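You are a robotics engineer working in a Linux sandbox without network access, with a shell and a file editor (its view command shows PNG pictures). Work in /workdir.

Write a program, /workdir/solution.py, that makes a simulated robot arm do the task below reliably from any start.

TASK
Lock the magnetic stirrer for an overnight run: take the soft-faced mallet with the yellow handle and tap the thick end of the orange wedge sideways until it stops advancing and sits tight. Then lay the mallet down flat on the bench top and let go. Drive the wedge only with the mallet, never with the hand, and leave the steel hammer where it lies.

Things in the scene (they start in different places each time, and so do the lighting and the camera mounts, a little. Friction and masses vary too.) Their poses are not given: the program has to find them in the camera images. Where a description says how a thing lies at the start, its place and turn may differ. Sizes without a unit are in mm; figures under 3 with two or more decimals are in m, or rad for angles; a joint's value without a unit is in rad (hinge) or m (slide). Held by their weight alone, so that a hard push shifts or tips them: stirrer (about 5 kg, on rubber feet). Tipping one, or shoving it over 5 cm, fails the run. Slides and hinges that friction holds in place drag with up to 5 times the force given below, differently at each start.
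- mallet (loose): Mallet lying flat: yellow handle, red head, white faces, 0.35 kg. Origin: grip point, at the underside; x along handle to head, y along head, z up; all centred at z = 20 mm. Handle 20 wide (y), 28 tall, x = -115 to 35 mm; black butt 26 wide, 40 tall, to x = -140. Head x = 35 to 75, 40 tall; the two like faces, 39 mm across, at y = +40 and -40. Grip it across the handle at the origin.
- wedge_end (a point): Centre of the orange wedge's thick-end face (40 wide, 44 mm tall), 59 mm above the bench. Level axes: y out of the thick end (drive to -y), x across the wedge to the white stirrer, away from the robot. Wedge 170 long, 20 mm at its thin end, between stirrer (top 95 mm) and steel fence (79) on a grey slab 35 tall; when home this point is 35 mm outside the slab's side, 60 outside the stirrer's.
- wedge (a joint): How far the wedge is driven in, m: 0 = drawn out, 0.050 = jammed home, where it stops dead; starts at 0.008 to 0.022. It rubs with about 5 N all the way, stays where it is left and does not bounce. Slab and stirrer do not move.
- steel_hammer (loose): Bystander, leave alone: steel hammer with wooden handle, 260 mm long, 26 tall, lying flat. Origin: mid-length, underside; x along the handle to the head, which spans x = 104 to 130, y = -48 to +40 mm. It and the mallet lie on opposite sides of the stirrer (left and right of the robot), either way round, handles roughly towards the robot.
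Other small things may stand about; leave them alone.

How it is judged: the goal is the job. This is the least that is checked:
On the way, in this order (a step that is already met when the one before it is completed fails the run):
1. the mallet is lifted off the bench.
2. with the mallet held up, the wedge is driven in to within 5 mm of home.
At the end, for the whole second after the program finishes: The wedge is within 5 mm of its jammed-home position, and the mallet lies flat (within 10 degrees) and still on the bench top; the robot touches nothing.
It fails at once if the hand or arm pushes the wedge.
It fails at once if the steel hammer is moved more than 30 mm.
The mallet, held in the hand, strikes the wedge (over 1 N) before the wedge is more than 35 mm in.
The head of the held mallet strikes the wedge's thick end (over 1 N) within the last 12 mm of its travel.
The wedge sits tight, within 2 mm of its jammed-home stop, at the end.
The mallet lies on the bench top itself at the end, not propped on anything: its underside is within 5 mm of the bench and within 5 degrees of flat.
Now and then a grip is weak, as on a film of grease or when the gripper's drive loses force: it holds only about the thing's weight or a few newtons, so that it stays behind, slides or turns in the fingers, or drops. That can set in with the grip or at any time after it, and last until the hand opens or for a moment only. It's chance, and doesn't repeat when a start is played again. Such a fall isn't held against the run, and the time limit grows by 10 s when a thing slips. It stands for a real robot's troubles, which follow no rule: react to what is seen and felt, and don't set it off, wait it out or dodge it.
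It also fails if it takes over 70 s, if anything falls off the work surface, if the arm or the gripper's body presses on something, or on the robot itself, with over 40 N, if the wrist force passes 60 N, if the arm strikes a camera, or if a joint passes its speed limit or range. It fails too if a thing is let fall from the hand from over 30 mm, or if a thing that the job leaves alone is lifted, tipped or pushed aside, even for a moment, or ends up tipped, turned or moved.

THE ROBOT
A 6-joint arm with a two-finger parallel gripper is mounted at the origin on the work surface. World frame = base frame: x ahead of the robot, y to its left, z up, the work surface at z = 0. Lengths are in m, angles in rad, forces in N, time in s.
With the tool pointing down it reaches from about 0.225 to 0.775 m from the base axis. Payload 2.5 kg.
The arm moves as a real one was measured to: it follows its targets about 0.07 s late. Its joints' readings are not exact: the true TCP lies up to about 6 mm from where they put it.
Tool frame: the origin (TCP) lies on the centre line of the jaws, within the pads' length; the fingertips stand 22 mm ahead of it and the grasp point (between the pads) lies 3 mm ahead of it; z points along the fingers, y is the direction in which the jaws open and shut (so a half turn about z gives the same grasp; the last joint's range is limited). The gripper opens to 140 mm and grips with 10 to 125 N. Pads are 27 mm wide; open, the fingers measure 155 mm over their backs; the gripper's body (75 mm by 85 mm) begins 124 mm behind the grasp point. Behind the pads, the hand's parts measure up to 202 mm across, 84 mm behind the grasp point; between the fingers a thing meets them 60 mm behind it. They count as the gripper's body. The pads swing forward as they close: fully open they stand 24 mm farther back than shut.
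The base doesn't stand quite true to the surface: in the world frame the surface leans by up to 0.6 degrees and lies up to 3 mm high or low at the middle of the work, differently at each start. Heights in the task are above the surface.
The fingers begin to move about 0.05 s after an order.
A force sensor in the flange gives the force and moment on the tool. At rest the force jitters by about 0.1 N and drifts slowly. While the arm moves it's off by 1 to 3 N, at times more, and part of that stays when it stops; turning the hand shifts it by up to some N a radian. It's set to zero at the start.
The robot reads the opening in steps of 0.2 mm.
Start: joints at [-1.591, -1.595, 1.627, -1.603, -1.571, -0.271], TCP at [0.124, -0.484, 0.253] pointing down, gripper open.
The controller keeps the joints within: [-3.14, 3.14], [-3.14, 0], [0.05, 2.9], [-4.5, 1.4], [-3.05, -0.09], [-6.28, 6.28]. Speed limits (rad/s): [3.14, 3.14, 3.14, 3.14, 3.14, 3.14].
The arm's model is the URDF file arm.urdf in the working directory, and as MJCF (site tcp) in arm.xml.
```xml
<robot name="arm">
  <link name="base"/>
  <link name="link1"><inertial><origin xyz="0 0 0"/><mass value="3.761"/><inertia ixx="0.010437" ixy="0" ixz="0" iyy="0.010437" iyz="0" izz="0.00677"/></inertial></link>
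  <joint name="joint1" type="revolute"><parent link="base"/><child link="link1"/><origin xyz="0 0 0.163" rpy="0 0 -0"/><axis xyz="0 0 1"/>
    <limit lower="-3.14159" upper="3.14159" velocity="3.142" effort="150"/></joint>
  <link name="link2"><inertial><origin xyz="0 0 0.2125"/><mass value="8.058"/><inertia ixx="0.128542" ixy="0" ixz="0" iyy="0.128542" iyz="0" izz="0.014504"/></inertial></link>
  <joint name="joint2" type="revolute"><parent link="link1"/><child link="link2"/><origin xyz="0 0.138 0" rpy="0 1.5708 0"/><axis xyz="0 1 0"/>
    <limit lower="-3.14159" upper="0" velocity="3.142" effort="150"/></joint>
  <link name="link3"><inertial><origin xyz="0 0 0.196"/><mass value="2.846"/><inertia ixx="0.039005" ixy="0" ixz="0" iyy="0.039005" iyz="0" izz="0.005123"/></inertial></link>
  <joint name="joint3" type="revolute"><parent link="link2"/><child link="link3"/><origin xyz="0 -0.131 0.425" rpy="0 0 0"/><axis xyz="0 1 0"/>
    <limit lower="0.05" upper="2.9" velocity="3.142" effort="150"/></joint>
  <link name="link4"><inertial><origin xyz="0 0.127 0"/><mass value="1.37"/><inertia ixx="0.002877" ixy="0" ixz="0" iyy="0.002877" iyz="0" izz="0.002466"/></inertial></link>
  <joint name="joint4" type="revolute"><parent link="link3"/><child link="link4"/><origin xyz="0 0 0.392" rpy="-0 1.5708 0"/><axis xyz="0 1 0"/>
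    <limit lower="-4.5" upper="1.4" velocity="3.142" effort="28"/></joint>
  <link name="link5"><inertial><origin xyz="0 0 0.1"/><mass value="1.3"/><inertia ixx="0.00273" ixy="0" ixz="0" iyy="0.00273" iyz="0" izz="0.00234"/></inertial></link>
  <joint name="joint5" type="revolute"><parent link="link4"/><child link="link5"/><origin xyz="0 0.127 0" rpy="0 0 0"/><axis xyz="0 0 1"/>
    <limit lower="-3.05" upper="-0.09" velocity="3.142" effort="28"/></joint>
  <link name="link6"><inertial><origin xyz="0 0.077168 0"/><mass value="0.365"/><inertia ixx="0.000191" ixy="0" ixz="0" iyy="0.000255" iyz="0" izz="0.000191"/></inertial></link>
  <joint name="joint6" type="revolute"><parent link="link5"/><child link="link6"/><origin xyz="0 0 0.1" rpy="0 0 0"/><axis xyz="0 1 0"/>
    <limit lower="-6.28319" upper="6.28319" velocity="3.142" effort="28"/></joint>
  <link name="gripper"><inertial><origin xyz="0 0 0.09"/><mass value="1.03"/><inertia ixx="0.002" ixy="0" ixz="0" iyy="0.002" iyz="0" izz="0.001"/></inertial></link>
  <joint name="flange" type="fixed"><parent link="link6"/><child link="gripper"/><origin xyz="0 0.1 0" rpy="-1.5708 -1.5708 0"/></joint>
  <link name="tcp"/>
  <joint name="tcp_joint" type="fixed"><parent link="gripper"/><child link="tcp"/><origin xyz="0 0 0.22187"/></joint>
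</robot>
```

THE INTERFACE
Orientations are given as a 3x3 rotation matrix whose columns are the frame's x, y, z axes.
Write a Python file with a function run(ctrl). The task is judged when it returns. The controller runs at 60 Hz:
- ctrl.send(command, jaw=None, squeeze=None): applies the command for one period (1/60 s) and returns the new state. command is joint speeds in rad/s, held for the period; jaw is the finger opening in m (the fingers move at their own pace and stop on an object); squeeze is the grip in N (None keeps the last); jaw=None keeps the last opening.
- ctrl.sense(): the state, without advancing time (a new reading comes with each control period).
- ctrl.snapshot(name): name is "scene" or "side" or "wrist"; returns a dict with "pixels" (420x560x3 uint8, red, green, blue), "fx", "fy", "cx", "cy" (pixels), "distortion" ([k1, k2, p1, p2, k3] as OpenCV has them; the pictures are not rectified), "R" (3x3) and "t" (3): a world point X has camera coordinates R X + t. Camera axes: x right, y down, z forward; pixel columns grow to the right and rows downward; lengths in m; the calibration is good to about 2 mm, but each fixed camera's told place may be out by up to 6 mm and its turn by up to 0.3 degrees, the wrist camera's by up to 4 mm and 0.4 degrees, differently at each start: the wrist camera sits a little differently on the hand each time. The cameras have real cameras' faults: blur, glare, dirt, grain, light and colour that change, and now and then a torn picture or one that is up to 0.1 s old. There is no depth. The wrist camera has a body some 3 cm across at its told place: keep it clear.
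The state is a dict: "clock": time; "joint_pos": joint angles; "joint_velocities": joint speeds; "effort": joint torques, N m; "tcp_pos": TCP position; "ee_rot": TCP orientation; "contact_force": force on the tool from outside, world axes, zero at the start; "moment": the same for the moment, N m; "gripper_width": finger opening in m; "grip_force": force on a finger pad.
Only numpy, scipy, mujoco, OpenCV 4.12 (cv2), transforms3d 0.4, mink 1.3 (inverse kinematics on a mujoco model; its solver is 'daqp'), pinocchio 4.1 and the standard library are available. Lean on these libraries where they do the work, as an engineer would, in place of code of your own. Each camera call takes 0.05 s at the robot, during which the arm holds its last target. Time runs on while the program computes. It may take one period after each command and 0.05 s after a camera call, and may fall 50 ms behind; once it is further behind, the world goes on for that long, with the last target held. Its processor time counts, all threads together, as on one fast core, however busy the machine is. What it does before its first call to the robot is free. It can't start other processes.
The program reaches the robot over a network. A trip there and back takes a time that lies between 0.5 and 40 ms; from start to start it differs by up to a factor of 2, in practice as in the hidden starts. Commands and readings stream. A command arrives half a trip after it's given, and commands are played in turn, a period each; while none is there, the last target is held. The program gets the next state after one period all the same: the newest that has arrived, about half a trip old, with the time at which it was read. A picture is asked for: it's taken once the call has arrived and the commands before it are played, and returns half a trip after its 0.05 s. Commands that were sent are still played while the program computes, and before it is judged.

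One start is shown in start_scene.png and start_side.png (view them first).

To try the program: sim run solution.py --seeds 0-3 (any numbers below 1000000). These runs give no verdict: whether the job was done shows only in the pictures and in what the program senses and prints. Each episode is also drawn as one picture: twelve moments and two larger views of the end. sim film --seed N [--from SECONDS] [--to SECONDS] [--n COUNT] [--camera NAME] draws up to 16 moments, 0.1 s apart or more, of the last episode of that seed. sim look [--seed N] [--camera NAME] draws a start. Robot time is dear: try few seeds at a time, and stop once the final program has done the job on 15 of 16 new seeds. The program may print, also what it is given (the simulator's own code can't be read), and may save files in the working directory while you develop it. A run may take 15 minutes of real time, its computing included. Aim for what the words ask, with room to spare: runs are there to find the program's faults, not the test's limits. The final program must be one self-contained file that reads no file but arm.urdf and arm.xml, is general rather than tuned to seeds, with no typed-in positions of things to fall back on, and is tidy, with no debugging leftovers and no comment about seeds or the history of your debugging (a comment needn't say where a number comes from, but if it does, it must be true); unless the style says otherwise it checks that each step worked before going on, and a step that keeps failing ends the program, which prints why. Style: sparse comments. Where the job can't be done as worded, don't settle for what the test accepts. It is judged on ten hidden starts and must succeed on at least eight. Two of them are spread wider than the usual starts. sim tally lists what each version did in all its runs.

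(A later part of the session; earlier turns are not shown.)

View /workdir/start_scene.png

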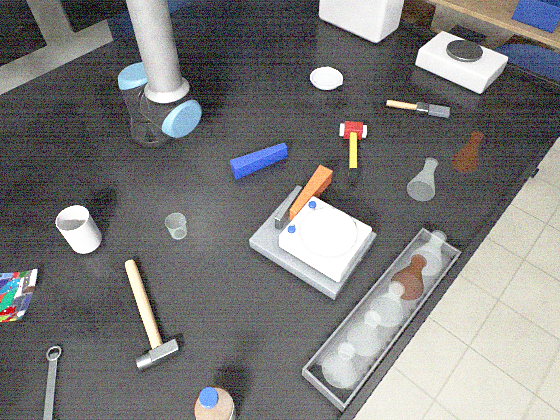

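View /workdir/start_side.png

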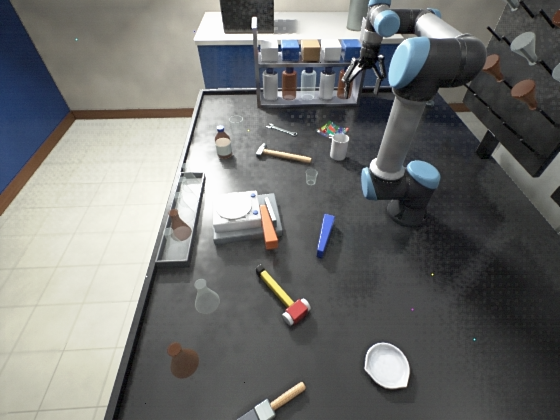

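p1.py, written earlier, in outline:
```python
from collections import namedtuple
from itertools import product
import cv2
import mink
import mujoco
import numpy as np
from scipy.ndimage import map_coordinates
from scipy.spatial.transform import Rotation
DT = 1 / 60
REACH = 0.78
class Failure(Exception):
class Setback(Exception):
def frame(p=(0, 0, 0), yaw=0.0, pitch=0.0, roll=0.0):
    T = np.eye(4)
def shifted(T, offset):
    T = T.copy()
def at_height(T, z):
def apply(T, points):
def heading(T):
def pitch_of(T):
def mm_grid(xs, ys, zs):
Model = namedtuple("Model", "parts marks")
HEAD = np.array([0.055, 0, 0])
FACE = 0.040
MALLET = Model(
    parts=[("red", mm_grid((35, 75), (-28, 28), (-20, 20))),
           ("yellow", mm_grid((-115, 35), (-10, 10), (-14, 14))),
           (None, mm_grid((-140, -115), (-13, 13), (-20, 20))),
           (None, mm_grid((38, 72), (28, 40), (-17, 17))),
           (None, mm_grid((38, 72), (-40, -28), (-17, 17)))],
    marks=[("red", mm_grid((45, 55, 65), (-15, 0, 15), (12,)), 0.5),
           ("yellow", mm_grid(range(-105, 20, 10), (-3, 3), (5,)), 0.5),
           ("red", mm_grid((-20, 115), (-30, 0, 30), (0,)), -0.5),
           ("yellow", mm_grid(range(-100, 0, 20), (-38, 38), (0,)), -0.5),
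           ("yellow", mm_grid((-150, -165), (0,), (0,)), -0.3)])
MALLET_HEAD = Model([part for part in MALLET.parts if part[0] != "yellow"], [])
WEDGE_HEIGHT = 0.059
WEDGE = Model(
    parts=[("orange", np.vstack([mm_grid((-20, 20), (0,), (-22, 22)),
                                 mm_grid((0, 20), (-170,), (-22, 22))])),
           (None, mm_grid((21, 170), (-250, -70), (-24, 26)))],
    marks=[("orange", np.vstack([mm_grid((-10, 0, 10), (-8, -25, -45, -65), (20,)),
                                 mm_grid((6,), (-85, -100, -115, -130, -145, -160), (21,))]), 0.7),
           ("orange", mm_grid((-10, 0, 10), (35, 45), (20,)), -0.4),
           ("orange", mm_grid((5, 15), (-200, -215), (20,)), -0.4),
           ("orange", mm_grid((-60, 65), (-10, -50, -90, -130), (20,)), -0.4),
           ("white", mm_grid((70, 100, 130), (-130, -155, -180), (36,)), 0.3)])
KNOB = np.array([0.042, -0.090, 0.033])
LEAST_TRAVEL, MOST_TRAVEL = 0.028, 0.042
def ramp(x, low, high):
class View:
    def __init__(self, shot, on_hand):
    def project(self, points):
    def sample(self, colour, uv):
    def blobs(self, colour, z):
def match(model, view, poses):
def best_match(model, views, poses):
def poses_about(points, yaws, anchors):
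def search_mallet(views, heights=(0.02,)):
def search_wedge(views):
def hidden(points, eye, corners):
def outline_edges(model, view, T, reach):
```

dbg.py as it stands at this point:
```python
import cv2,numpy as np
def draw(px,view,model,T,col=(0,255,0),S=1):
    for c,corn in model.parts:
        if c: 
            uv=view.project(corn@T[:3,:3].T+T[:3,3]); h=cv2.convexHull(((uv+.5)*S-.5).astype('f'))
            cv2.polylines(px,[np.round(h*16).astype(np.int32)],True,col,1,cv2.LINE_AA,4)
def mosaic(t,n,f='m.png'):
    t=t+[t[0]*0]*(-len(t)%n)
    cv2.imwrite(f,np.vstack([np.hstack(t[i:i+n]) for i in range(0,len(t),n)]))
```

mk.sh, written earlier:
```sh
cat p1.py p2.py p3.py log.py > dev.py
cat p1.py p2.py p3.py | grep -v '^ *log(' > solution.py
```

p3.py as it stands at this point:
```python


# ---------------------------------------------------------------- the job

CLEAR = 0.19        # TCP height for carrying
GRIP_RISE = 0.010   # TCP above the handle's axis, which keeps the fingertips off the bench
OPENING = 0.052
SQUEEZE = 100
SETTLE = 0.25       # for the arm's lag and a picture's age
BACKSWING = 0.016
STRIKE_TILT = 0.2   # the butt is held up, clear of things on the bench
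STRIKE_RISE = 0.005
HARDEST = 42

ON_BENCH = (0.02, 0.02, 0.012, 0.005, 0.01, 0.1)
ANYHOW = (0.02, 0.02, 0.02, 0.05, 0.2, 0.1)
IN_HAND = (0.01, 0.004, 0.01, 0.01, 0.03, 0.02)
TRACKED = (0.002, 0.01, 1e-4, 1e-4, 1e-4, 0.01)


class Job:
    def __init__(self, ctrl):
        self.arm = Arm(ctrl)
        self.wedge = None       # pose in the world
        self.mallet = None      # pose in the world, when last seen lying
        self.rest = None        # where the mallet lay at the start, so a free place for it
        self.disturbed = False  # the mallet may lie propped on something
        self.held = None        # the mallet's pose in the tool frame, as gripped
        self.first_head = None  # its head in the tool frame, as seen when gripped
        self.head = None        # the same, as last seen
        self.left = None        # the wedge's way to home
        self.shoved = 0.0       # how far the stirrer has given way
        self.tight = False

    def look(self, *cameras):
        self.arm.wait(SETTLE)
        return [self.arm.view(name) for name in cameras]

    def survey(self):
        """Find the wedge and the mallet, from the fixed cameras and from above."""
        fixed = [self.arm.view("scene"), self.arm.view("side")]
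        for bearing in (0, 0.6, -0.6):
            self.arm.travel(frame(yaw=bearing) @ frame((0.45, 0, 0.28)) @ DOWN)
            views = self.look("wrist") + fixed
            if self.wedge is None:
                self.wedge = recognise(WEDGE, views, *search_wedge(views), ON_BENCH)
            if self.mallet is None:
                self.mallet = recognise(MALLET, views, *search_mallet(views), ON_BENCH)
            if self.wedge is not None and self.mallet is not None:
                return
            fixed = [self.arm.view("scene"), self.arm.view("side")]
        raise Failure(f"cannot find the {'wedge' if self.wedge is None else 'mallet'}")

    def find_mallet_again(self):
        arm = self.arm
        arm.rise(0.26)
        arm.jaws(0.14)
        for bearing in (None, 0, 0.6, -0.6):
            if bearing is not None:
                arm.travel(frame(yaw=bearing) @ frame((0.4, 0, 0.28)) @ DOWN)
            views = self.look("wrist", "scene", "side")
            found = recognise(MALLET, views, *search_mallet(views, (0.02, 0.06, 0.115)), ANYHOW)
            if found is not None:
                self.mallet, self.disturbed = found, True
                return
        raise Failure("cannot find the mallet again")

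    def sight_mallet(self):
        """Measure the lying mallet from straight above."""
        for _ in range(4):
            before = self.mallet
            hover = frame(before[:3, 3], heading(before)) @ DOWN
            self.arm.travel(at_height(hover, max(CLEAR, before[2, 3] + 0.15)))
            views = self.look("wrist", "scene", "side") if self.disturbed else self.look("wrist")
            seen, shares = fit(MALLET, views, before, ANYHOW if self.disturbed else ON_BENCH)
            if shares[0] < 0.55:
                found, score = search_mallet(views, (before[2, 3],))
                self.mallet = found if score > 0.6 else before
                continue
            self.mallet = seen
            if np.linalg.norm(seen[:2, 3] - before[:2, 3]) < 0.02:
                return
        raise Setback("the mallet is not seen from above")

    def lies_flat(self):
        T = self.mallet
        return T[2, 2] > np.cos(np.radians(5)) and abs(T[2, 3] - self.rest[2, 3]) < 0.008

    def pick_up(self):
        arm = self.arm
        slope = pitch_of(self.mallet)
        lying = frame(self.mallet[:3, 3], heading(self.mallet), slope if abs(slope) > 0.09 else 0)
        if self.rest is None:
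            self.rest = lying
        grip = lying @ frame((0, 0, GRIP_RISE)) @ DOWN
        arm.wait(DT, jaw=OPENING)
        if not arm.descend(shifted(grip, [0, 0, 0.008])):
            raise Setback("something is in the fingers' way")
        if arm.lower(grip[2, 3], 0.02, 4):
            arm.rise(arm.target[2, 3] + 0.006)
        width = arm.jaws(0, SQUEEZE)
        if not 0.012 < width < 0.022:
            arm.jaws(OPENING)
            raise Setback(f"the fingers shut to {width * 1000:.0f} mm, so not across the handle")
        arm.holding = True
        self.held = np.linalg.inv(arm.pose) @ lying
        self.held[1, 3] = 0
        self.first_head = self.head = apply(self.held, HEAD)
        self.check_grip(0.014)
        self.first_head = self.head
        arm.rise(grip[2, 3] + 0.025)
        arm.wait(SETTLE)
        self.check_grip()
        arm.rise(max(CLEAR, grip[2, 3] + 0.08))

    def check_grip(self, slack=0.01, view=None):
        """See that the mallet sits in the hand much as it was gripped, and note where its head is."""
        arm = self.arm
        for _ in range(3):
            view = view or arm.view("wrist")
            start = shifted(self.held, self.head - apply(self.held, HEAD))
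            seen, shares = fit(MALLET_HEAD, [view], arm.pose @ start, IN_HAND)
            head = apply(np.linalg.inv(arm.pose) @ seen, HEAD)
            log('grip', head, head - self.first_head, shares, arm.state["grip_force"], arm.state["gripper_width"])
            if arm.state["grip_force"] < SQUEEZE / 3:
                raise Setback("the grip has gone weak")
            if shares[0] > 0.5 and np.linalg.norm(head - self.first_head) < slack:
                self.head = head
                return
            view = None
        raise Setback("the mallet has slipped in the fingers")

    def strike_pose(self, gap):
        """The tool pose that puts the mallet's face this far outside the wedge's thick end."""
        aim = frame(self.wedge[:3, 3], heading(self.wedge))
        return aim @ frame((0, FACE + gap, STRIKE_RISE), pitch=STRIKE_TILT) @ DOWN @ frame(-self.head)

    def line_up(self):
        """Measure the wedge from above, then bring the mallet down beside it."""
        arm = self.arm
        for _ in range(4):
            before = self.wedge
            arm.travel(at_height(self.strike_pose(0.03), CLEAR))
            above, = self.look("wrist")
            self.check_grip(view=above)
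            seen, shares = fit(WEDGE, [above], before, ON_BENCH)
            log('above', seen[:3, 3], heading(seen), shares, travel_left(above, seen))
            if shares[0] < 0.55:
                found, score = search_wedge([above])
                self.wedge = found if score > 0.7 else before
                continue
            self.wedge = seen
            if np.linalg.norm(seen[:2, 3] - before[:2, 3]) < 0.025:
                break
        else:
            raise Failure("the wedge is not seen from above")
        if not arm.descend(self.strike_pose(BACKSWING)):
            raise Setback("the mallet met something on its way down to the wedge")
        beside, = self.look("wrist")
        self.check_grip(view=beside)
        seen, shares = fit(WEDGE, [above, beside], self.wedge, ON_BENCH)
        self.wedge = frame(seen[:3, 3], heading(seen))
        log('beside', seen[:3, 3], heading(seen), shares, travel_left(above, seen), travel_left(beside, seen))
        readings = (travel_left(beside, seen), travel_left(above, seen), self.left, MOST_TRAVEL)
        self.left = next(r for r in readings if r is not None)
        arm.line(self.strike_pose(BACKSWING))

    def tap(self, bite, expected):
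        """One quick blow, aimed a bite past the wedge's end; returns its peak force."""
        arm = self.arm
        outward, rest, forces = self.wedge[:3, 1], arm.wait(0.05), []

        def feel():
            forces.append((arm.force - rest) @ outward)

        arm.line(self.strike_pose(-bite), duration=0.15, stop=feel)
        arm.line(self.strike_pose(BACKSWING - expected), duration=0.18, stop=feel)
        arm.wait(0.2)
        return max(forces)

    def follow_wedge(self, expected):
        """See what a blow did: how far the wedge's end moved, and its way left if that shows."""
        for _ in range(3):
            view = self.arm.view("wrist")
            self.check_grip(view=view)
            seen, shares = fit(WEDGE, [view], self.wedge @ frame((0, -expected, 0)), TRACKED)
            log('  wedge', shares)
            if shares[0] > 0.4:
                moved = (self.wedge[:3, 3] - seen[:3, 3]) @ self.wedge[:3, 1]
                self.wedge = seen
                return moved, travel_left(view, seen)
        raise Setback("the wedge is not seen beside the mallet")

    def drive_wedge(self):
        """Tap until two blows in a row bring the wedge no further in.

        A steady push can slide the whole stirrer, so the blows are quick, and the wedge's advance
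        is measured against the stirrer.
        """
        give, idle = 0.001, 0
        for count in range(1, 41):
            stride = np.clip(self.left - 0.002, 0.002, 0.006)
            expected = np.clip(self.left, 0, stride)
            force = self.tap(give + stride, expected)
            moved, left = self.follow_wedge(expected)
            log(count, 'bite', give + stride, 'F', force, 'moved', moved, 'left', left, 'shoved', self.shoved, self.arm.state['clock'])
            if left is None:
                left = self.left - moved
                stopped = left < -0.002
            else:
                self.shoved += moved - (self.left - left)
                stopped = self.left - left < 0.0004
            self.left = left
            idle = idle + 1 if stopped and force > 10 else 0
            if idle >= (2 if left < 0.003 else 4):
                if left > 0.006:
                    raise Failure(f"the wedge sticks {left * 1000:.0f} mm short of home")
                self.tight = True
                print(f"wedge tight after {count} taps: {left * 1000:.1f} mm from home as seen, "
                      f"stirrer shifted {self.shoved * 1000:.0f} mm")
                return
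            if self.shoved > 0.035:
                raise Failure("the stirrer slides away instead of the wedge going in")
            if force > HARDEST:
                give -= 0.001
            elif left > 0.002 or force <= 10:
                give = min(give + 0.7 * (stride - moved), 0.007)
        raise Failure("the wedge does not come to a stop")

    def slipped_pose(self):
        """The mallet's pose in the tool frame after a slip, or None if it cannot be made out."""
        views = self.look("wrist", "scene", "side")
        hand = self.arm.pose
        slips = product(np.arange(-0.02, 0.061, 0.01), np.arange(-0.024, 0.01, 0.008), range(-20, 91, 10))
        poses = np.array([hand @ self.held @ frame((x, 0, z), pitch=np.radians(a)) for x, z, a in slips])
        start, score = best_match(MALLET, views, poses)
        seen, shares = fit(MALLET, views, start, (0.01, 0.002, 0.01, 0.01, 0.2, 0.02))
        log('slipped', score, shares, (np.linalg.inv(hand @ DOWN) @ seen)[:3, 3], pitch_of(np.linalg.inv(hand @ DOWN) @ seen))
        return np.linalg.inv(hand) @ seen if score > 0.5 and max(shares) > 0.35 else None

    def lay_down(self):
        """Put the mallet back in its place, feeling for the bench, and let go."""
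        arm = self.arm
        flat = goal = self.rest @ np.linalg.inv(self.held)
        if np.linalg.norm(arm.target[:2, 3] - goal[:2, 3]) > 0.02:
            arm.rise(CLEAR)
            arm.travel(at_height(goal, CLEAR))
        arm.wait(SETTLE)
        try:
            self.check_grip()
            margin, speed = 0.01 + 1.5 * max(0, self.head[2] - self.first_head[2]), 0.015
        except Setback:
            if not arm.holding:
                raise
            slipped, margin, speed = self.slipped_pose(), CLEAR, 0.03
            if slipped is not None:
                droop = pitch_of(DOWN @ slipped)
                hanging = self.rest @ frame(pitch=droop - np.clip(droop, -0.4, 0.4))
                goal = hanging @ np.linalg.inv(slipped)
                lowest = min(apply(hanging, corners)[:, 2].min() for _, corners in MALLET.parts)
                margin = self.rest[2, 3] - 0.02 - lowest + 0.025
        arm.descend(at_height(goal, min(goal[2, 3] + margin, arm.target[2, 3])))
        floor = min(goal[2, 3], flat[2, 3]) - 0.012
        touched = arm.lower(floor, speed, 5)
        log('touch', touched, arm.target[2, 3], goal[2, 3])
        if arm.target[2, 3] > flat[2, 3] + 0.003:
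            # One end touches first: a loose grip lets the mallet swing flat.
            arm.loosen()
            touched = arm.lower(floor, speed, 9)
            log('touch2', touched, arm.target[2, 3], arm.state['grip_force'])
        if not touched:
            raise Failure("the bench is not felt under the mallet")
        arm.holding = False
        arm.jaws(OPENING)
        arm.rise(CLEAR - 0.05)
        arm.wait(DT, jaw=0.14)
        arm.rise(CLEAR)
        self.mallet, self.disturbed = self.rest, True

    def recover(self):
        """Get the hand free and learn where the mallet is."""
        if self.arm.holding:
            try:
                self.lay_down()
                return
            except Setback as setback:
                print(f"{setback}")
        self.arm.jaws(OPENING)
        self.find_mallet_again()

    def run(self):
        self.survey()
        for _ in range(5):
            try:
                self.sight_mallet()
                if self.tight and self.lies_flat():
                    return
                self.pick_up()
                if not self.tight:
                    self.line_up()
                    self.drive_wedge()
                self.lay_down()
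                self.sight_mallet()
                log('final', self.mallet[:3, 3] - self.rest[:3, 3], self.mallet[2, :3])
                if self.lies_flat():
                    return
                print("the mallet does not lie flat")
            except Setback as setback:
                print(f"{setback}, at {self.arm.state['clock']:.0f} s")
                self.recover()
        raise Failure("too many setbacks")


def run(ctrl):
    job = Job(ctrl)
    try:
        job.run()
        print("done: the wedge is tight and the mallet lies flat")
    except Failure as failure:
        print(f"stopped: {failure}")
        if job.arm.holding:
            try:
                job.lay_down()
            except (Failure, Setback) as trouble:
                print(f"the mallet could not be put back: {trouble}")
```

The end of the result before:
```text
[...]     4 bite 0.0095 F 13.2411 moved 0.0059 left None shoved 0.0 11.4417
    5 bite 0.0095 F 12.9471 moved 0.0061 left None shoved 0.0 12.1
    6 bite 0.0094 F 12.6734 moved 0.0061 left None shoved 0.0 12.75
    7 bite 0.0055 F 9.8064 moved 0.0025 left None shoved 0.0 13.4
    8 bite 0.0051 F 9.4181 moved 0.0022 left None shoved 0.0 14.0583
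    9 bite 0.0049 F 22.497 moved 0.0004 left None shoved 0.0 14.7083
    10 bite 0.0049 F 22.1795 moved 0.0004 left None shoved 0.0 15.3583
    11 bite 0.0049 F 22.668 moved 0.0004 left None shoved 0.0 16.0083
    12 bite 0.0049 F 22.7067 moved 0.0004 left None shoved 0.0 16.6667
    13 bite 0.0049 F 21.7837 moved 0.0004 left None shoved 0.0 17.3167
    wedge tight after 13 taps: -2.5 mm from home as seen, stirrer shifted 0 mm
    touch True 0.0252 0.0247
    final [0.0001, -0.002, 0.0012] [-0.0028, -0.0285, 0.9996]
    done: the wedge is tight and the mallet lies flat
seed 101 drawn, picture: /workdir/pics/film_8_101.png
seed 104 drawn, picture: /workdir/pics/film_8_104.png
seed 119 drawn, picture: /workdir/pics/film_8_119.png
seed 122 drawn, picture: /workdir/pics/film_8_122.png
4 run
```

```bash
cd /workdir; ls d/log*; cat > t7.py <<'E'
from p1 import *; from dbg import *; import pickle,glob
np.set_printoptions(precision=4,suppress=True,linewidth=200)
t=[];u=[]
for f in sorted(glob.glob('d/log*'))[1:]:
    S,I=pickle.load(open(f,'rb')); ws=[i for i,x in enumerate(I) if x[0]=='wrist' and x[2]['ee_rot'][2,2]>-.99]
    for i in (ws[0],ws[1],ws[4],ws[-1]):
        v=View(I[i][1],1); W,sc=search_wedge([v]); W,q=fit(WEDGE,[v],W,[.02,.02,.012,.005,.01,.1])
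        across, along = np.arange(-16, 16.1, 0.5), np.arange(-18, 60.1, 0.5)
        patch = v.sample("blue", v.project(apply(W, KNOB + mm_grid(across, -along, (0,)))))
        patch = (patch - np.median(patch)).reshape(len(across), len(along))
        mask = patch > max(0.025, 0.25 * np.percentile(patch, 99))
        o=max(cv2.findContours(mask.astype('u1'),0,1)[0],key=cv2.contourArea); c,r=cv2.minEnclosingCircle(o)
        print(i,round(sc,2),W[:3,3],np.round(q,2),travel_left(v,W),np.round(c,1),round(r,1),round(cv2.contourArea(cv2.convexHull(o))/np.pi/r/r,2))
        t.append(cv2.resize(np.dstack([np.clip(patch*600+80,0,255)]*2+[mask*255]).astype('u1'),None,fx=2,fy=2))
        px=cv2.resize(I[i][1]['pixels'][:,:,::-1],None,fx=2,fy=2,interpolation=2); draw(px,v,WEDGE,W,S=2); u.append(px[180:480,600:])
mosaic(t,4); mosaic(u,4,'m2.png')
E
python t7.py
```

View /workdir/m.png

View /workdir/m2.png

```text
d/log1799214306.61.pkl
d/log1799214559.74.pkl
d/log1799214561.47.pkl
d/log1799214665.81.pkl
d/log1799214666.62.pkl
d/log1799214668.21.pkl
d/log1799214672.74.pkl
6 0.99 [0.4926 0.0009 0.0521] [1.] 0.028719187120612298 [93.5 33.5] 20.9 0.92
7 0.72 [0.4912 0.0006 0.0494] [1.] 0.030306338028169014 [96.  33.5] 22.7 0.79
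10 0.72 [ 0.4881 -0.0126  0.0503] [1.] 0.016427699139605886 [68.8 33.1] 20.9 0.88
16 0.72 [ 0.4835 -0.0306  0.0512] [1.] 0.00020890410958904226 [36.  31.5] 21.7 0.84
6 1.0 [0.4449 0.091  0.0499] [1.] None [109.7  32.3] 23.8 0.86
7 0.73 [0.4443 0.0953 0.0556] [1.] None [111.  32.] 25.2 0.79
10 0.75 [0.4495 0.0816 0.0558] [1.] None [80.7 32.6] 23.9 0.82
18 0.76 [0.4578 0.0594 0.0568] [0.98] -0.001177423389618511 [33.9 30.4] 22.4 0.85
6 0.84 [0.5765 0.0164 0.0538] [1.] 0.03685493495643871 [109.4  30.9] 22.9 0.85
7 0.71 [0.5778 0.017  0.0542] [0.98] None [109.   33.5] 24.5 0.79
10 0.71 [0.575  0.0029 0.055 ] [1.] None [79.7 30.9] 23.5 0.8
20 0.71 [ 0.5729 -0.021   0.0565] [1.] -0.0009815696326132084 [33.7 29.4] 23.0 0.82
6 0.98 [ 0.5649 -0.0041  0.0536] [0.76] 0.029849665486029124 [95.6 32.6] 21.2 0.9
7 0.76 [ 0.5653 -0.0036  0.0536] [0.83] None [119.   40.5] 43.8 0.61
10 0.75 [ 0.5637 -0.0158  0.0539] [0.76] 0.018234665556480706 [127.   47.5] 33.4 0.43
16 0.76 [ 0.5624 -0.0362  0.0531] [0.72] 0.0005761200521966074 [37.3 29.6] 19.7 0.94
6 1.0 [0.5921 0.074  0.0497] [0.95] None [92.2 32.8] 23.5 0.87
7 0.76 [0.5944 0.0796 0.0563] [1.] None [94. 31.] 25.1 0.79
10 0.79 [0.5927 0.066  0.0565] [0.96] None [67. 31.] 24.3 0.8
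19 0.77 [0.5872 0.0339 0.0571] [0.83] None [33.2 28.3] 23.5 0.83
6 0.93 [0.5778 0.1475 0.0515] [0.95] None [104.8  32.5] 23.2 0.85
7 0.75 [0.5784 0.1497 0.0545] [1.] None [104.5  32.5] 24.7 0.79
10 0.75 [0.5703 0.1342 0.0551] [0.91] None [69.5 33.2] 23.8 0.81
19 0.75 [0.5563 0.1076 0.0536] [0.8] None [30.8 30.8] 23.3 0.83
```

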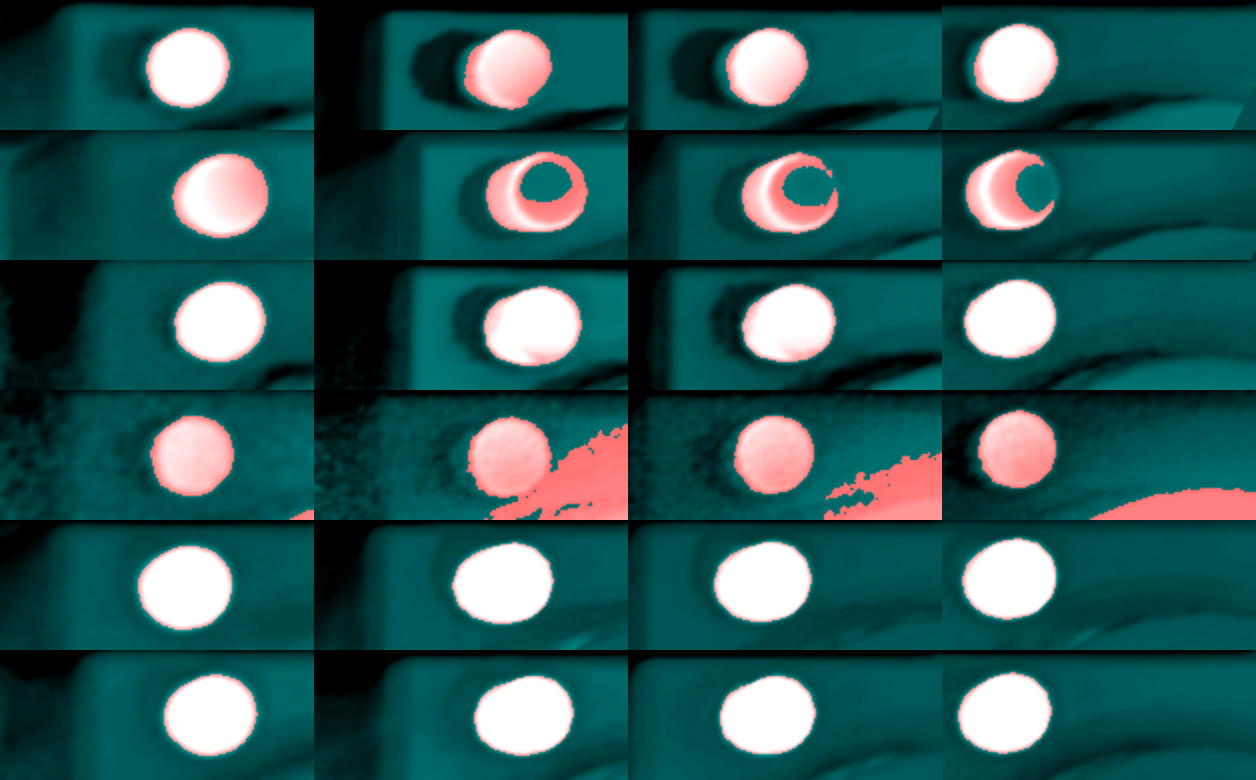

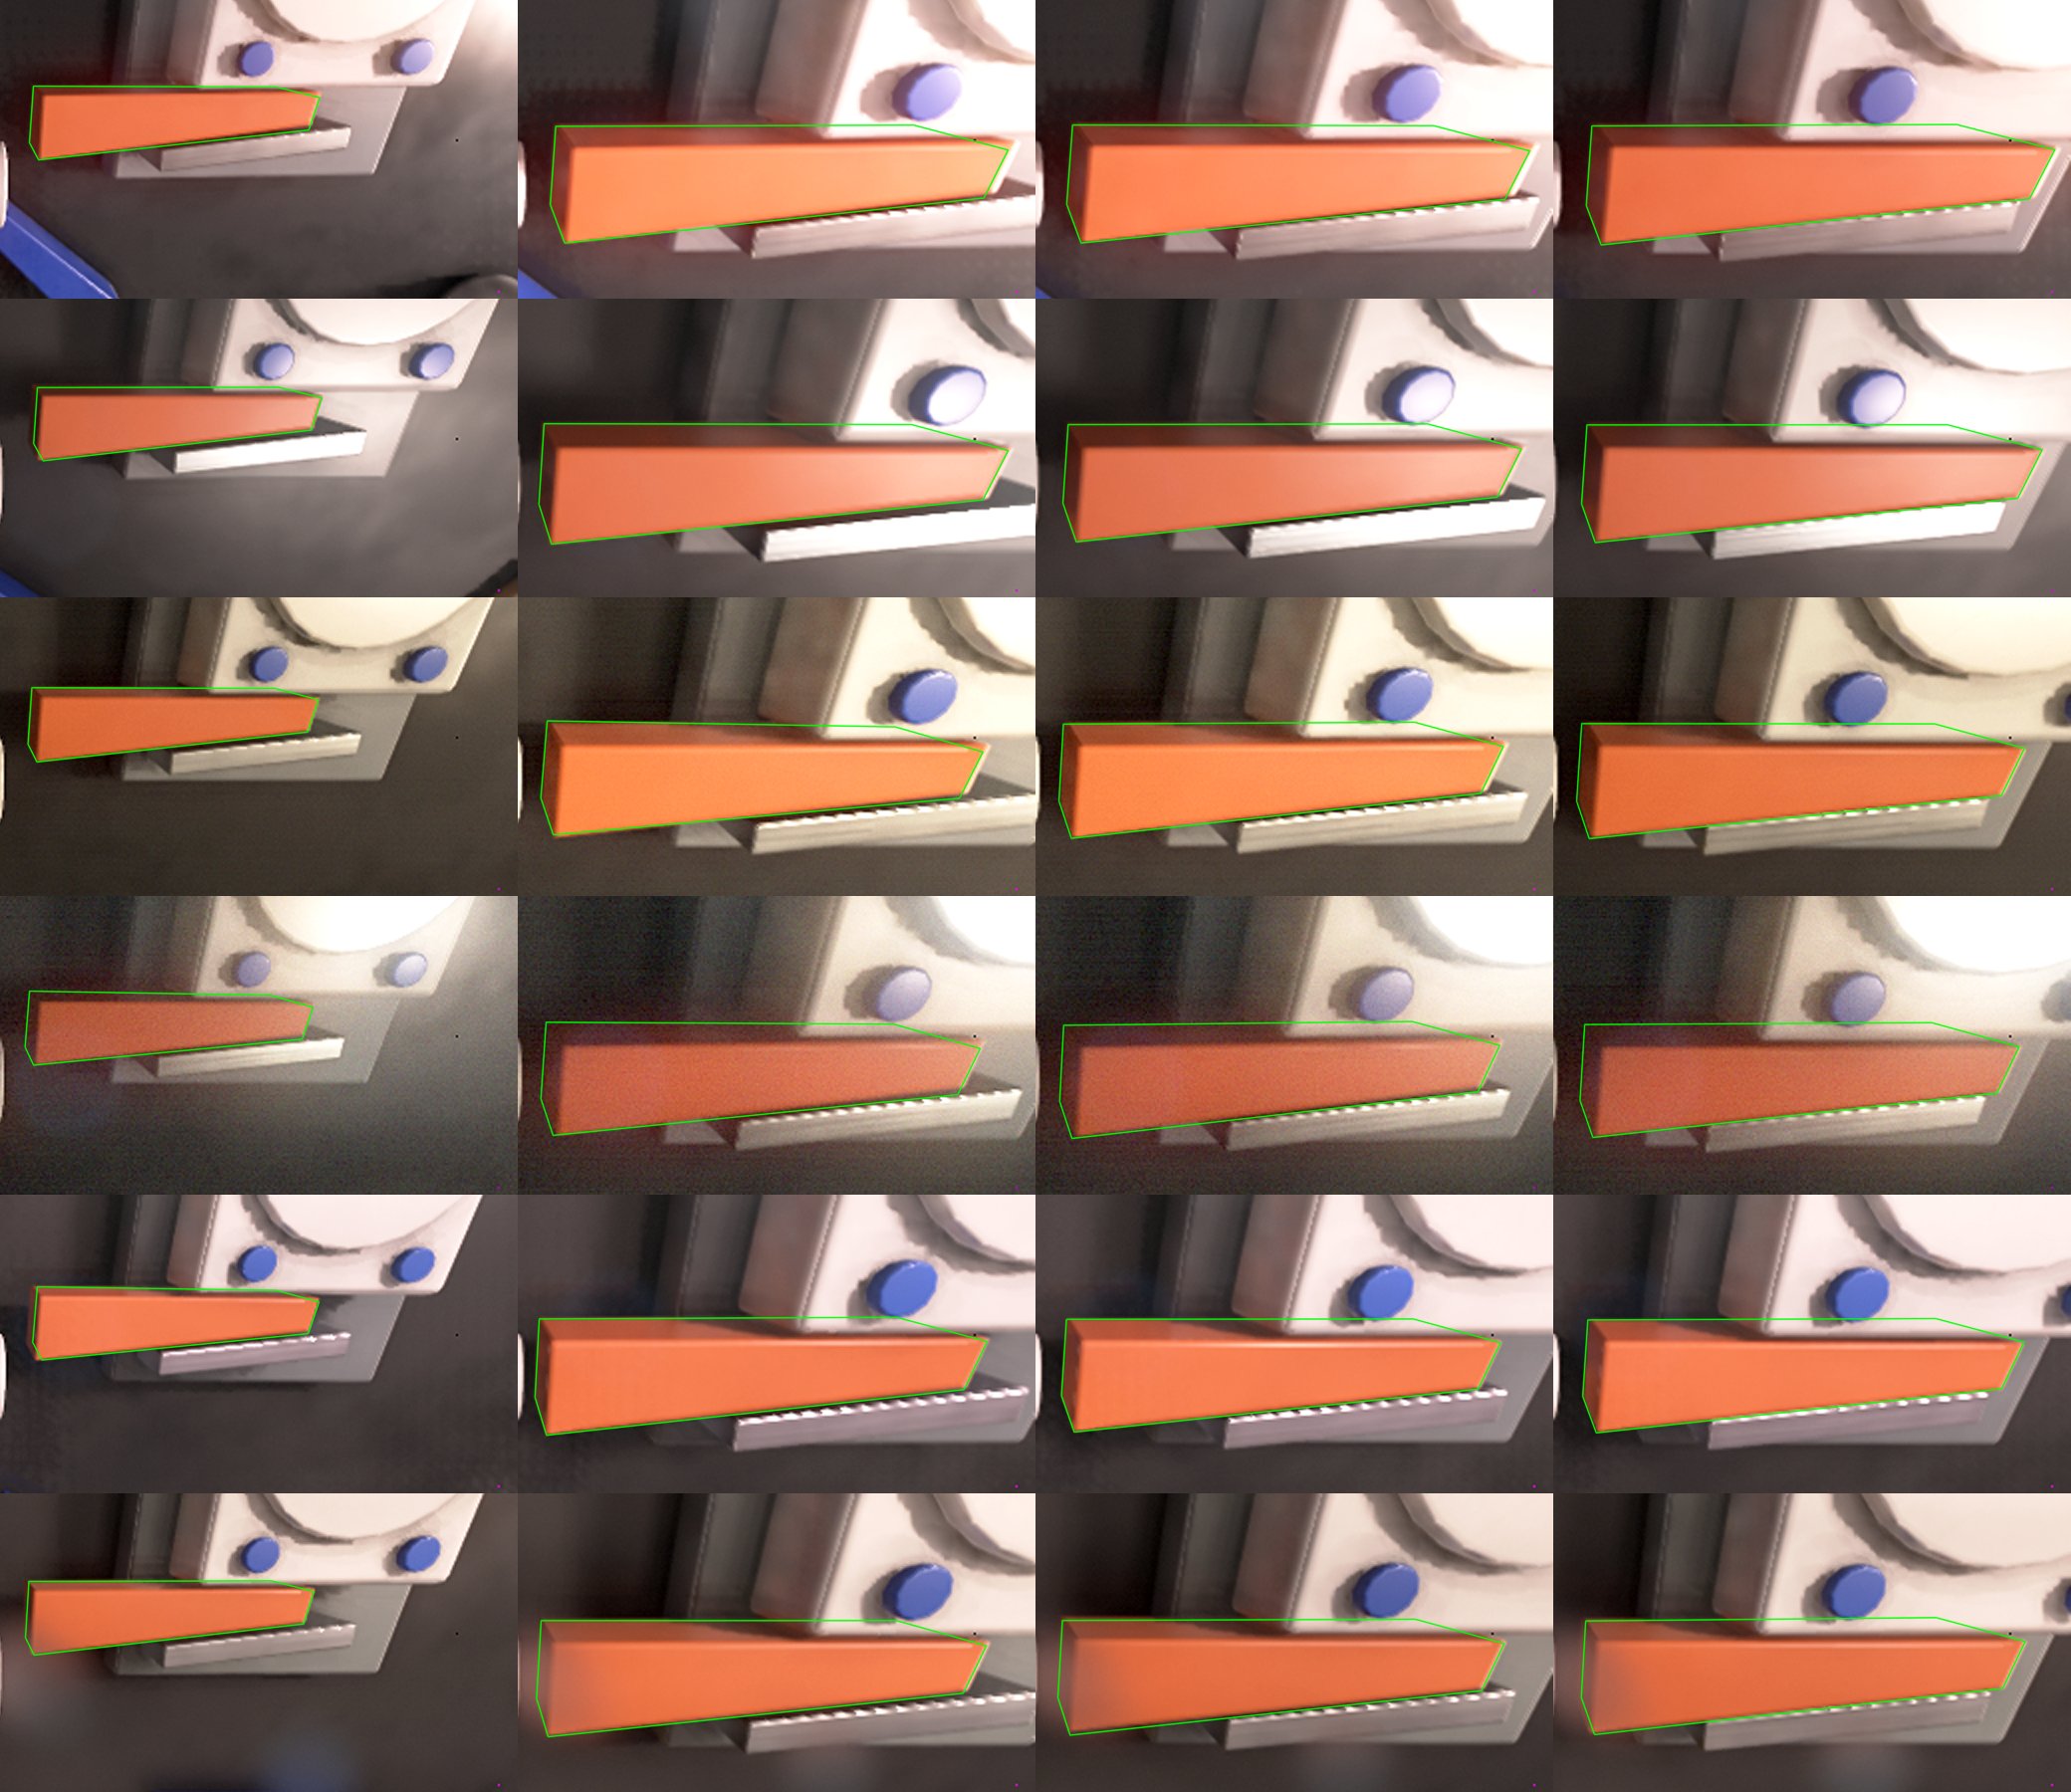

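```bash
cd /workdir; python - <<'E'
s=open('p1.py').read()
a=s.index('    mask = patch >')
s=s[:a]+'''    for level in (0.3, 0.6):
        mask = patch > max(0.02, level * np.percentile(patch, 99))
        outlines, _ = cv2.findContours(mask.astype(np.uint8), cv2.RETR_EXTERNAL, cv2.CHAIN_APPROX_NONE)
        # Glare can hollow out the knob's colour, so go by its hull.
        for hull in map(cv2.convexHull, outlines):
            (_, row), radius = cv2.minEnclosingCircle(hull)
            is_round = cv2.contourArea(hull) > 0.68 * np.pi * radius ** 2
            if is_round and 15 < radius < 28 and abs(across[0] + row / 2) < 5:
                moments = cv2.moments(hull)
                return (along[0] + moments["m10"] / moments["m00"] / 2) / 1000
    return None
'''
open('p1.py','w').write(s)
s=open('p3.py').read()
s=s.replace('if not arm.descend(self.strike_pose(BACKSWING)):','if not arm.descend(self.strike_pose(BACKSWING + 0.004)):')
s=s.replace('''            if left is None:
                left = self.left - moved
                stopped = left < -0.002
''','''            knob_seen = left is not None
            if not knob_seen:
                left = self.left - moved
                stopped = left < -0.003
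''').replace('''                print(f"wedge tight after {count} taps: {left * 1000:.1f} mm from home as seen, "
                      f"stirrer shifted {self.shoved * 1000:.0f} mm")
''','''                evidence = (f"seen {left * 1000:.1f} mm from home, stirrer shifted {self.shoved * 1000:.0f} mm"
                            if knob_seen else "driven past its full travel, with the stirrer's knob unseen")
                print(f"wedge tight after {count} taps: {evidence}")
''')
open('p3.py','w').write(s)
E
python t7.py | cut -c1-75; sh mk.sh
cat > inj.py <<'E'

_run2=run
def run(ctrl):
    class F:
        t0=None; done=False; jaw=0.14; on=False; j=None; last=None; tl=None
        def send(s,c,jaw=None,squeeze=None):
            if jaw is not None: s.jaw=jaw
            st=ctrl.sense(); t=st['clock']
            if s.t0 is None and st['grip_force']>80: s.t0=t
            if s.t0 is not None and not s.done and not s.on and t>s.t0+AT: s.on=True; s.j=.0185; s.last=st; print('INJECT',t)
            if s.on:
                if st['grip_force']>LEVEL and s.tl is None: s.j+=.0001 if st['grip_force']>15 else .00003
                elif s.tl is None: s.tl=t; print('weak at',t,s.j,st['grip_force'])
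                if LEVEL<0: s.j=.035; s.tl=s.tl or t
                if s.jaw>.03 or (s.tl and t>s.tl+DUR): s.on=False; s.done=True
            r=ctrl.send(c,jaw=s.j if s.on else s.jaw,squeeze=squeeze)
            return s.spoof(r)
        def spoof(s,r):
            if s.on and SPOOF and s.jaw==0: r=dict(r,grip_force=98.)
            return r
        def sense(s): return s.spoof(ctrl.sense())
        def snapshot(s,n): return ctrl.snapshot(n)
    _run2(F())
E
inj(){ (cat dev.py; echo "AT,LEVEL,DUR,SPOOF=$2"; cat inj.py) > inj_$1.py; sim run inj_$1.py --seeds $3 | grep -v -e '  wedge \[' | cut -c1-170; }
inj a "5.5,2.5,4.0,True" 105; inj b "6.0,-1,.4,False" 106
```

```text
6 0.99 [0.4926 0.0009 0.0521] [1.] 0.02869051501562712 [93.5 33.5] 20.9 0.9
7 0.72 [0.4912 0.0006 0.0494] [1.] 0.030385726072607262 [96.  33.5] 22.7 0.
10 0.72 [ 0.4881 -0.0126  0.0503] [1.] 0.016397727272727272 [68.8 33.1] 20.
16 0.72 [ 0.4835 -0.0306  0.0512] [1.] 0.0002752723762239668 [36.  31.5] 21
6 1.0 [0.4449 0.091  0.0499] [1.] 0.037120857369075895 [109.7  32.3] 23.8 0
7 0.73 [0.4443 0.0953 0.0556] [1.] 0.037446475625823455 [111.  32.] 25.2 0.
10 0.75 [0.4495 0.0816 0.0558] [1.] 0.02219883665716999 [80.7 32.6] 23.9 0.
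18 0.76 [0.4578 0.0594 0.0568] [0.98] -0.0013439606013478488 [33.9 30.4] 22
6 0.84 [0.5765 0.0164 0.0538] [1.] 0.036770134021886135 [109.4  30.9] 22.9 
7 0.71 [0.5778 0.017  0.0542] [0.98] 0.03655423689943814 [109.   33.5] 24.5
10 0.71 [0.575  0.0029 0.055 ] [1.] 0.02215825350036846 [79.7 30.9] 23.5 0.
20 0.71 [ 0.5729 -0.021   0.0565] [1.] -0.0009530297374642309 [33.7 29.4] 2
6 0.98 [ 0.5649 -0.0041  0.0536] [0.76] 0.029880856490804127 [95.6 32.6] 21
7 0.76 [ 0.5653 -0.0036  0.0536] [0.83] 0.03050301300348874 [119.   40.5] 4
10 0.75 [ 0.5637 -0.0158  0.0539] [0.76] 0.018258525149190113 [127.   47.5]
16 0.76 [ 0.5624 -0.0362  0.0531] [0.72] 0.0005319462889183981 [37.3 29.6] 
6 1.0 [0.5921 0.074  0.0497] [0.95] 0.028218823927002368 [92.2 32.8] 23.5 0
7 0.76 [0.5944 0.0796 0.0563] [1.] 0.029202886620568542 [94. 31.] 25.1 0.79
10 0.79 [0.5927 0.066  0.0565] [0.96] 0.015664396776756326 [67. 31.] 24.3 0
19 0.77 [0.5872 0.0339 0.0571] [0.83] -0.0011345903000118582 [33.2 28.3] 23
6 0.93 [0.5778 0.1475 0.0515] [0.95] 0.03445576279292204 [104.8  32.5] 23.2
7 0.75 [0.5784 0.1497 0.0545] [1.] 0.03438950742240216 [104.5  32.5] 24.7 0
10 0.75 [0.5703 0.1342 0.0551] [0.91] 0.016843543437204907 [69.5 33.2] 23.8
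19 0.75 [0.5563 0.1076 0.0536] [0.8] -0.002409008354522339 [30.8 30.8] 23.3
seed 105: ran (34.73 s, 0.45 s of it while the program computed)
  peaks (forces smoothed over 0.04 s; joint_speed as a share of its limit): {'wrist_N': 14.09, 'joint_speed': 0.45}
  printed:
    rec 0.8838 [1.0, 0.963, 0.0] [0.4635, 0.1371, 0.062] 0.0679 -0.0011
    rec 0.9661 [0.9167, 0.8776, 0.9773] [0.4757, 0.3442, 0.0209] 0.5528 0.0021
    grip [0.0527, 0.0043, 0.0181] [-0.002, 0.0043, 0.0078] [0.9167] 98.5194 0.0153
    grip [0.0524, 0.004, 0.0194] [-0.0002, -0.0003, 0.0013] [0.8833] 97.7953 0.0153
    grip [0.0528, 0.0044, 0.0175] [0.0001, 0.0002, -0.0006] [0.9322] 97.8036 0.0153
    above [0.4664, 0.1363, 0.0557] 0.0709 [1.0] 0.0351
    grip [0.0527, 0.0043, 0.018] [0.0001, -0.0, -0.0] [0.9167] 97.8136 0.0153
    beside [0.4661, 0.1361, 0.0549] 0.072 [1.0, 1.0] 0.0354 0.0346
    grip [0.0527, 0.0043, 0.018] [0.0, -0.0, -0.0001] [0.9167] 98.1307 0.0151
    1 bite 0.007 F 5.3391 moved 0.0054 left 0.0302 shoved 0.0 9.0417
    grip [0.0527, 0.0043, 0.018] [0.0, -0.0, -0.0001] [0.9167] 98.2934 0.0151
    2 bite 0.0074 F 4.4739 moved 0.0059 left 0.0245 shoved 0.001 9.6917
    grip [0.0527, 0.0043, 0.0177] [0.0001, 0.0, -0.0004] [0.9167] 98.3937 0.0151
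    3 bite 0.0075 F 4.9362 moved 0.0059 left 0.0187 shoved 0.0012 10.3417
    INJECT 10.5583
    grip [0.0528, 0.0042, 0.017] [0.0001, -0.0, -0.001] [0.9153] 98.0 0.0199
    4 bite 0.0075 F 5.1529 moved 0.0058 left 0.0127 shoved 0.0013 10.9917
    weak at 10.9917 0.01992999999999998 1.156618371605873
    grip [0.0541, 0.0037, 0.0296] [0.0014, -0.0005, 0.0115] [0.6034] 98.0 0.0199
    grip [0.054, 0.0041, 0.0283] [0.0014, -0.0002, 0.0103] [0.6379] 98.0 0.0199
    grip [0.054, 0.0044, 0.0272] [0.0013, 0.0001, 0.0091] [0.6034] 98.0 0.0199
    5 bite 0.0077 F 4.5933 moved 0.0002 left 0.0128 shoved 0.0011 11.7667
    grip [0.055, 0.0048, 0.0349] [0.0023, 0.0005, 0.0168] [0.5862] 98.0 0.0199
    grip [0.0549, 0.0048, 0.035] [0.0023, 0.0005, 0.0169] [0.5862] 98.0 0.0199
    grip [0.055, 0.0047, 0.035] [0.0023, 0.0004, 0.017] [0.6034] 98.0 0.0199
    the mallet has slipped in the fingers, at 13 s
    grip [0.054, 0.0044, 0.0272] [0.0013, 0.0001, 0.0091] [0.0] 98.0 0.0199
    grip [0.054, 0.0044, 0.0272] [0.0013, 0.0001, 0.0091] [0.0] 98.0 0.0199
    grip [0.054, 0.0044, 0.0272] [0.0013, 0.0001, 0.0091] [0.0] 98.0 0.0199
    slipped 0.0523 [0.0, 0.0, 0.1] [-0.0146, -0.0002, -0.0112] 0.2114
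    the mallet fell out of the hand
    rec 0.8345 [0.6949, 0.8958, 0.2857] [0.4014, 0.1619, 0.023] 0.0864 0.0142
    grip [0.0542, 0.0045, 0.0132] [-0.0002, 0.0046, 0.0029] [0.9167] 98.1266 0.0158
    grip [0.0544, 0.0046, 0.013] [0.0002, 0.0001, -0.0002] [0.9167] 97.5623 0.0158
    grip [0.0545, 0.0047, 0.0122] [0.0003, 0.0001, -0.001] [0.9322] 97.5558 0.0158
    above [0.4679, 0.114, 0.0562] 0.0815 [0.9459] 0.0124
    grip [0.0546, 0.0046, 0.0129] [0.0004, 0.0001, -0.0003] [0.9153] 97.5436 0.0158
    beside [0.4682, 0.1141, 0.0568] 0.0775 [0.9459, 0.9783] 0.012 0.0122
    grip [0.0545, 0.0045, 0.0133] [0.0003, -0.0, 0.0001] [0.9153] 97.8624 0.0158
    1 bite 0.007 F 5.073 moved 0.004 left 0.0083 shoved 0.0014 24.3167
    grip [0.0546, 0.0046, 0.0128] [0.0004, 0.0001, -0.0004] [0.9153] 98.072 0.0158
    2 bite 0.0084 F 4.5802 moved 0.0054 left 0.0029 shoved 0.0015 24.9667
    grip [0.0546, 0.0046, 0.0128] [0.0004, 0.0001, -0.0004] [0.9153] 98.0966 0.0158
    3 bite 0.0048 F 4.7559 moved 0.0019 left 0.0012 shoved 0.0015 25.6167
    grip [0.0546, 0.0046, 0.0127] [0.0004, 0.0001, -0.0004] [0.9153] 98.1453 0.0158
    4 bite 0.0048 F 4.3385 moved 0.0017 left -0.0007 shoved 0.0017 26.2667
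    grip [0.0546, 0.0046, 0.0126] [0.0004, 0.0001, -0.0006] [0.9153] 98.6252 0.0158
    5 bite 0.005 F 16.9982 moved 0.0 left -0.0006 shoved 0.0016 26.9167
    grip [0.0547, 0.0046, 0.0128] [0.0005, 0.0001, -0.0004] [0.9153] 98.8878 0.0158
    6 bite 0.005 F 17.4106 moved -0.0003 left -0.0007 shoved 0.0017 27.5667
    wedge tight after 6 taps: seen -0.7 mm from home, stirrer shifted 1 mm
    grip [0.0543, 0.0044, 0.0131] [0.0001, -0.0001, -0.0001] [0.9322] 99.0009 0.0158
    touch True 0.03 0.0343
    final [0.0031, -0.0048, -0.0061] [-0.0115, -0.0303, 0.9995]
    done: the wedge is tight and the mallet lies flat
seed 105 drawn, picture: /workdir/pics/film_9_105.png
1 run
seed 106: ran (46.14 s, 0.52 s of it while the program computed)
  peaks (forces smoothed over 0.04 s; joint_speed as a share of its limit): {'wrist_N': 34.75, 'joint_speed': 0.52}
  printed:
    rec 0.9711 [1.0, 0.9615, 1.0] [0.5214, 0.1508, 0.0606] -0.2018 -0.0007
    rec 0.9488 [0.7368, 0.9434, 0.8261] [0.3785, -0.3209, 0.0133] -1.4958 0.0017
    grip [0.0544, 0.0011, 0.0122] [-0.0004, 0.0011, 0.0021] [0.9] 98.2149 0.016
    grip [0.0545, 0.0011, 0.0121] [0.0001, -0.0, -0.0001] [0.8983] 97.7001 0.016
    grip [0.0547, 0.0013, 0.0108] [0.0002, 0.0001, -0.0014] [1.0] 97.7157 0.016
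    above [0.5228, 0.1496, 0.0548] -0.1999 [0.973] 0.0277
    grip [0.0546, 0.0011, 0.0115] [0.0001, 0.0, -0.0008] [0.9322] 97.7281 0.016
    beside [0.5223, 0.1494, 0.0541] -0.1996 [0.973, 0.913] 0.0277 0.0281
    grip [0.0546, 0.0011, 0.0116] [0.0001, -0.0, -0.0006] [0.9153] 98.0888 0.016
    1 bite 0.007 F 5.5115 moved 0.0047 left 0.0234 shoved 0.0 9.9917
    grip [0.0546, 0.0011, 0.0114] [0.0002, 0.0, -0.0008] [0.9322] 98.2776 0.016
    2 bite 0.0079 F 7.7503 moved 0.0053 left 0.0181 shoved 0.0 10.6417
    INJECT 11.0917
    grip [0.0582, 0.0013, 0.0248] [0.0038, 0.0002, 0.0126] [1.0] 0.0 0.035
    the grip has gone weak, at 11 s
    the mallet fell out of the hand
    rec 0.9826 [0.9254, 0.9388, 0.881] [0.4621, 0.1948, 0.0127] -0.2982 0.0162
    grip [0.0539, 0.001, 0.0143] [-0.0009, 0.0009, 0.0041] [0.9153] 98.1874 0.0156
    grip [0.0538, 0.0008, 0.0147] [-0.0, -0.0001, 0.0004] [0.9153] 98.1109 0.0156
    grip [0.0544, 0.0018, 0.0371] [0.0005, 0.0008, 0.0229] [1.0] 103.9328 0.0121
    grip [0.0543, 0.0018, 0.0371] [0.0005, 0.0008, 0.0228] [1.0] 103.9328 0.0121
    grip [0.0543, 0.0018, 0.037] [0.0005, 0.0009, 0.0227] [1.0] 103.9331 0.0121
    the mallet has slipped in the fingers, at 19 s
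    grip [0.0545, 0.0015, 0.0382] [0.0007, 0.0006, 0.0239] [1.0] 103.9478 0.0121
    grip [0.0545, 0.0015, 0.0382] [0.0006, 0.0005, 0.0239] [1.0] 103.9477 0.0121
    grip [0.0545, 0.0015, 0.0379] [0.0006, 0.0006, 0.0237] [1.0] 103.9475 0.0121
    slipped 0.7661 [0.6211, 0.7414, 0.619] [-0.002, -0.001, -0.0308] 0.1924
    touch True 0.0467 0.0437
    touch2 True 0.0472 18.7052
    grip [0.053, 0.0009, 0.0147] [-0.0017, 0.0009, 0.0045] [0.9167] 98.371 0.0156
    grip [0.0529, 0.0008, 0.0155] [-0.0001, -0.0, 0.0007] [0.9167] 97.7458 0.0156
    grip [0.0529, 0.0011, 0.0134] [-0.0001, 0.0002, -0.0013] [1.0] 97.7777 0.0156
    above [0.5197, 0.1339, 0.0546] -0.197 [0.9189] 0.0115
    grip [0.053, 0.0011, 0.0136] [0.0, 0.0002, -0.0011] [0.9492] 97.7925 0.0156
    beside [0.5193, 0.1338, 0.0543] -0.1991 [0.9459, 0.8913] 0.0115 0.0123
    grip [0.053, 0.0011, 0.0135] [0.0, 0.0002, -0.0012] [0.9661] 98.1151 0.0156
    1 bite 0.007 F 5.7746 moved 0.0043 left 0.0078 shoved -0.0 34.1167
    grip [0.053, 0.0011, 0.0136] [0.0, 0.0002, -0.0011] [0.9661] 98.2829 0.0156
    2 bite 0.008 F 6.657 moved 0.005 left 0.0029 shoved -0.0001 34.7667
    grip [0.053, 0.0011, 0.0137] [0.0, 0.0002, -0.0011] [0.9492] 98.3305 0.0156
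    3 bite 0.0047 F 5.1434 moved 0.0019 left 0.001 shoved -0.0 35.4167
    grip [0.053, 0.0011, 0.0136] [0.0, 0.0002, -0.0011] [0.9492] 98.6448 0.0156
    4 bite 0.0048 F 13.3289 moved 0.0007 left 0.0003 shoved 0.0 36.0667
    grip [0.053, 0.0011, 0.0137] [-0.0, 0.0002, -0.001] [0.9661] 98.9384 0.0156
    5 bite 0.0048 F 18.2287 moved 0.0001 left 0.0002 shoved -0.0 36.7167
    grip [0.053, 0.0011, 0.0136] [-0.0, 0.0002, -0.0011] [0.9661] 99.116 0.0156
    6 bite 0.0048 F 19.0042 moved 0.0 left 0.0002 shoved -0.0 37.3667
    wedge tight after 6 taps: seen 0.2 mm from home, stirrer shifted -0 mm
    grip [0.0532, 0.001, 0.0151] [0.0002, 0.0001, 0.0003] [0.9322] 99.1786 0.0156
    touch True 0.0266 0.0233
    touch2 True 0.0261 16.8593
    final [-0.0011, -0.0005, 0.0026] [-0.024, -0.0238, 0.9994]
    done: the wedge is tight and the mallet lies flat
seed 106 drawn, picture: /workdir/pics/film_10_106.png
1 run
```

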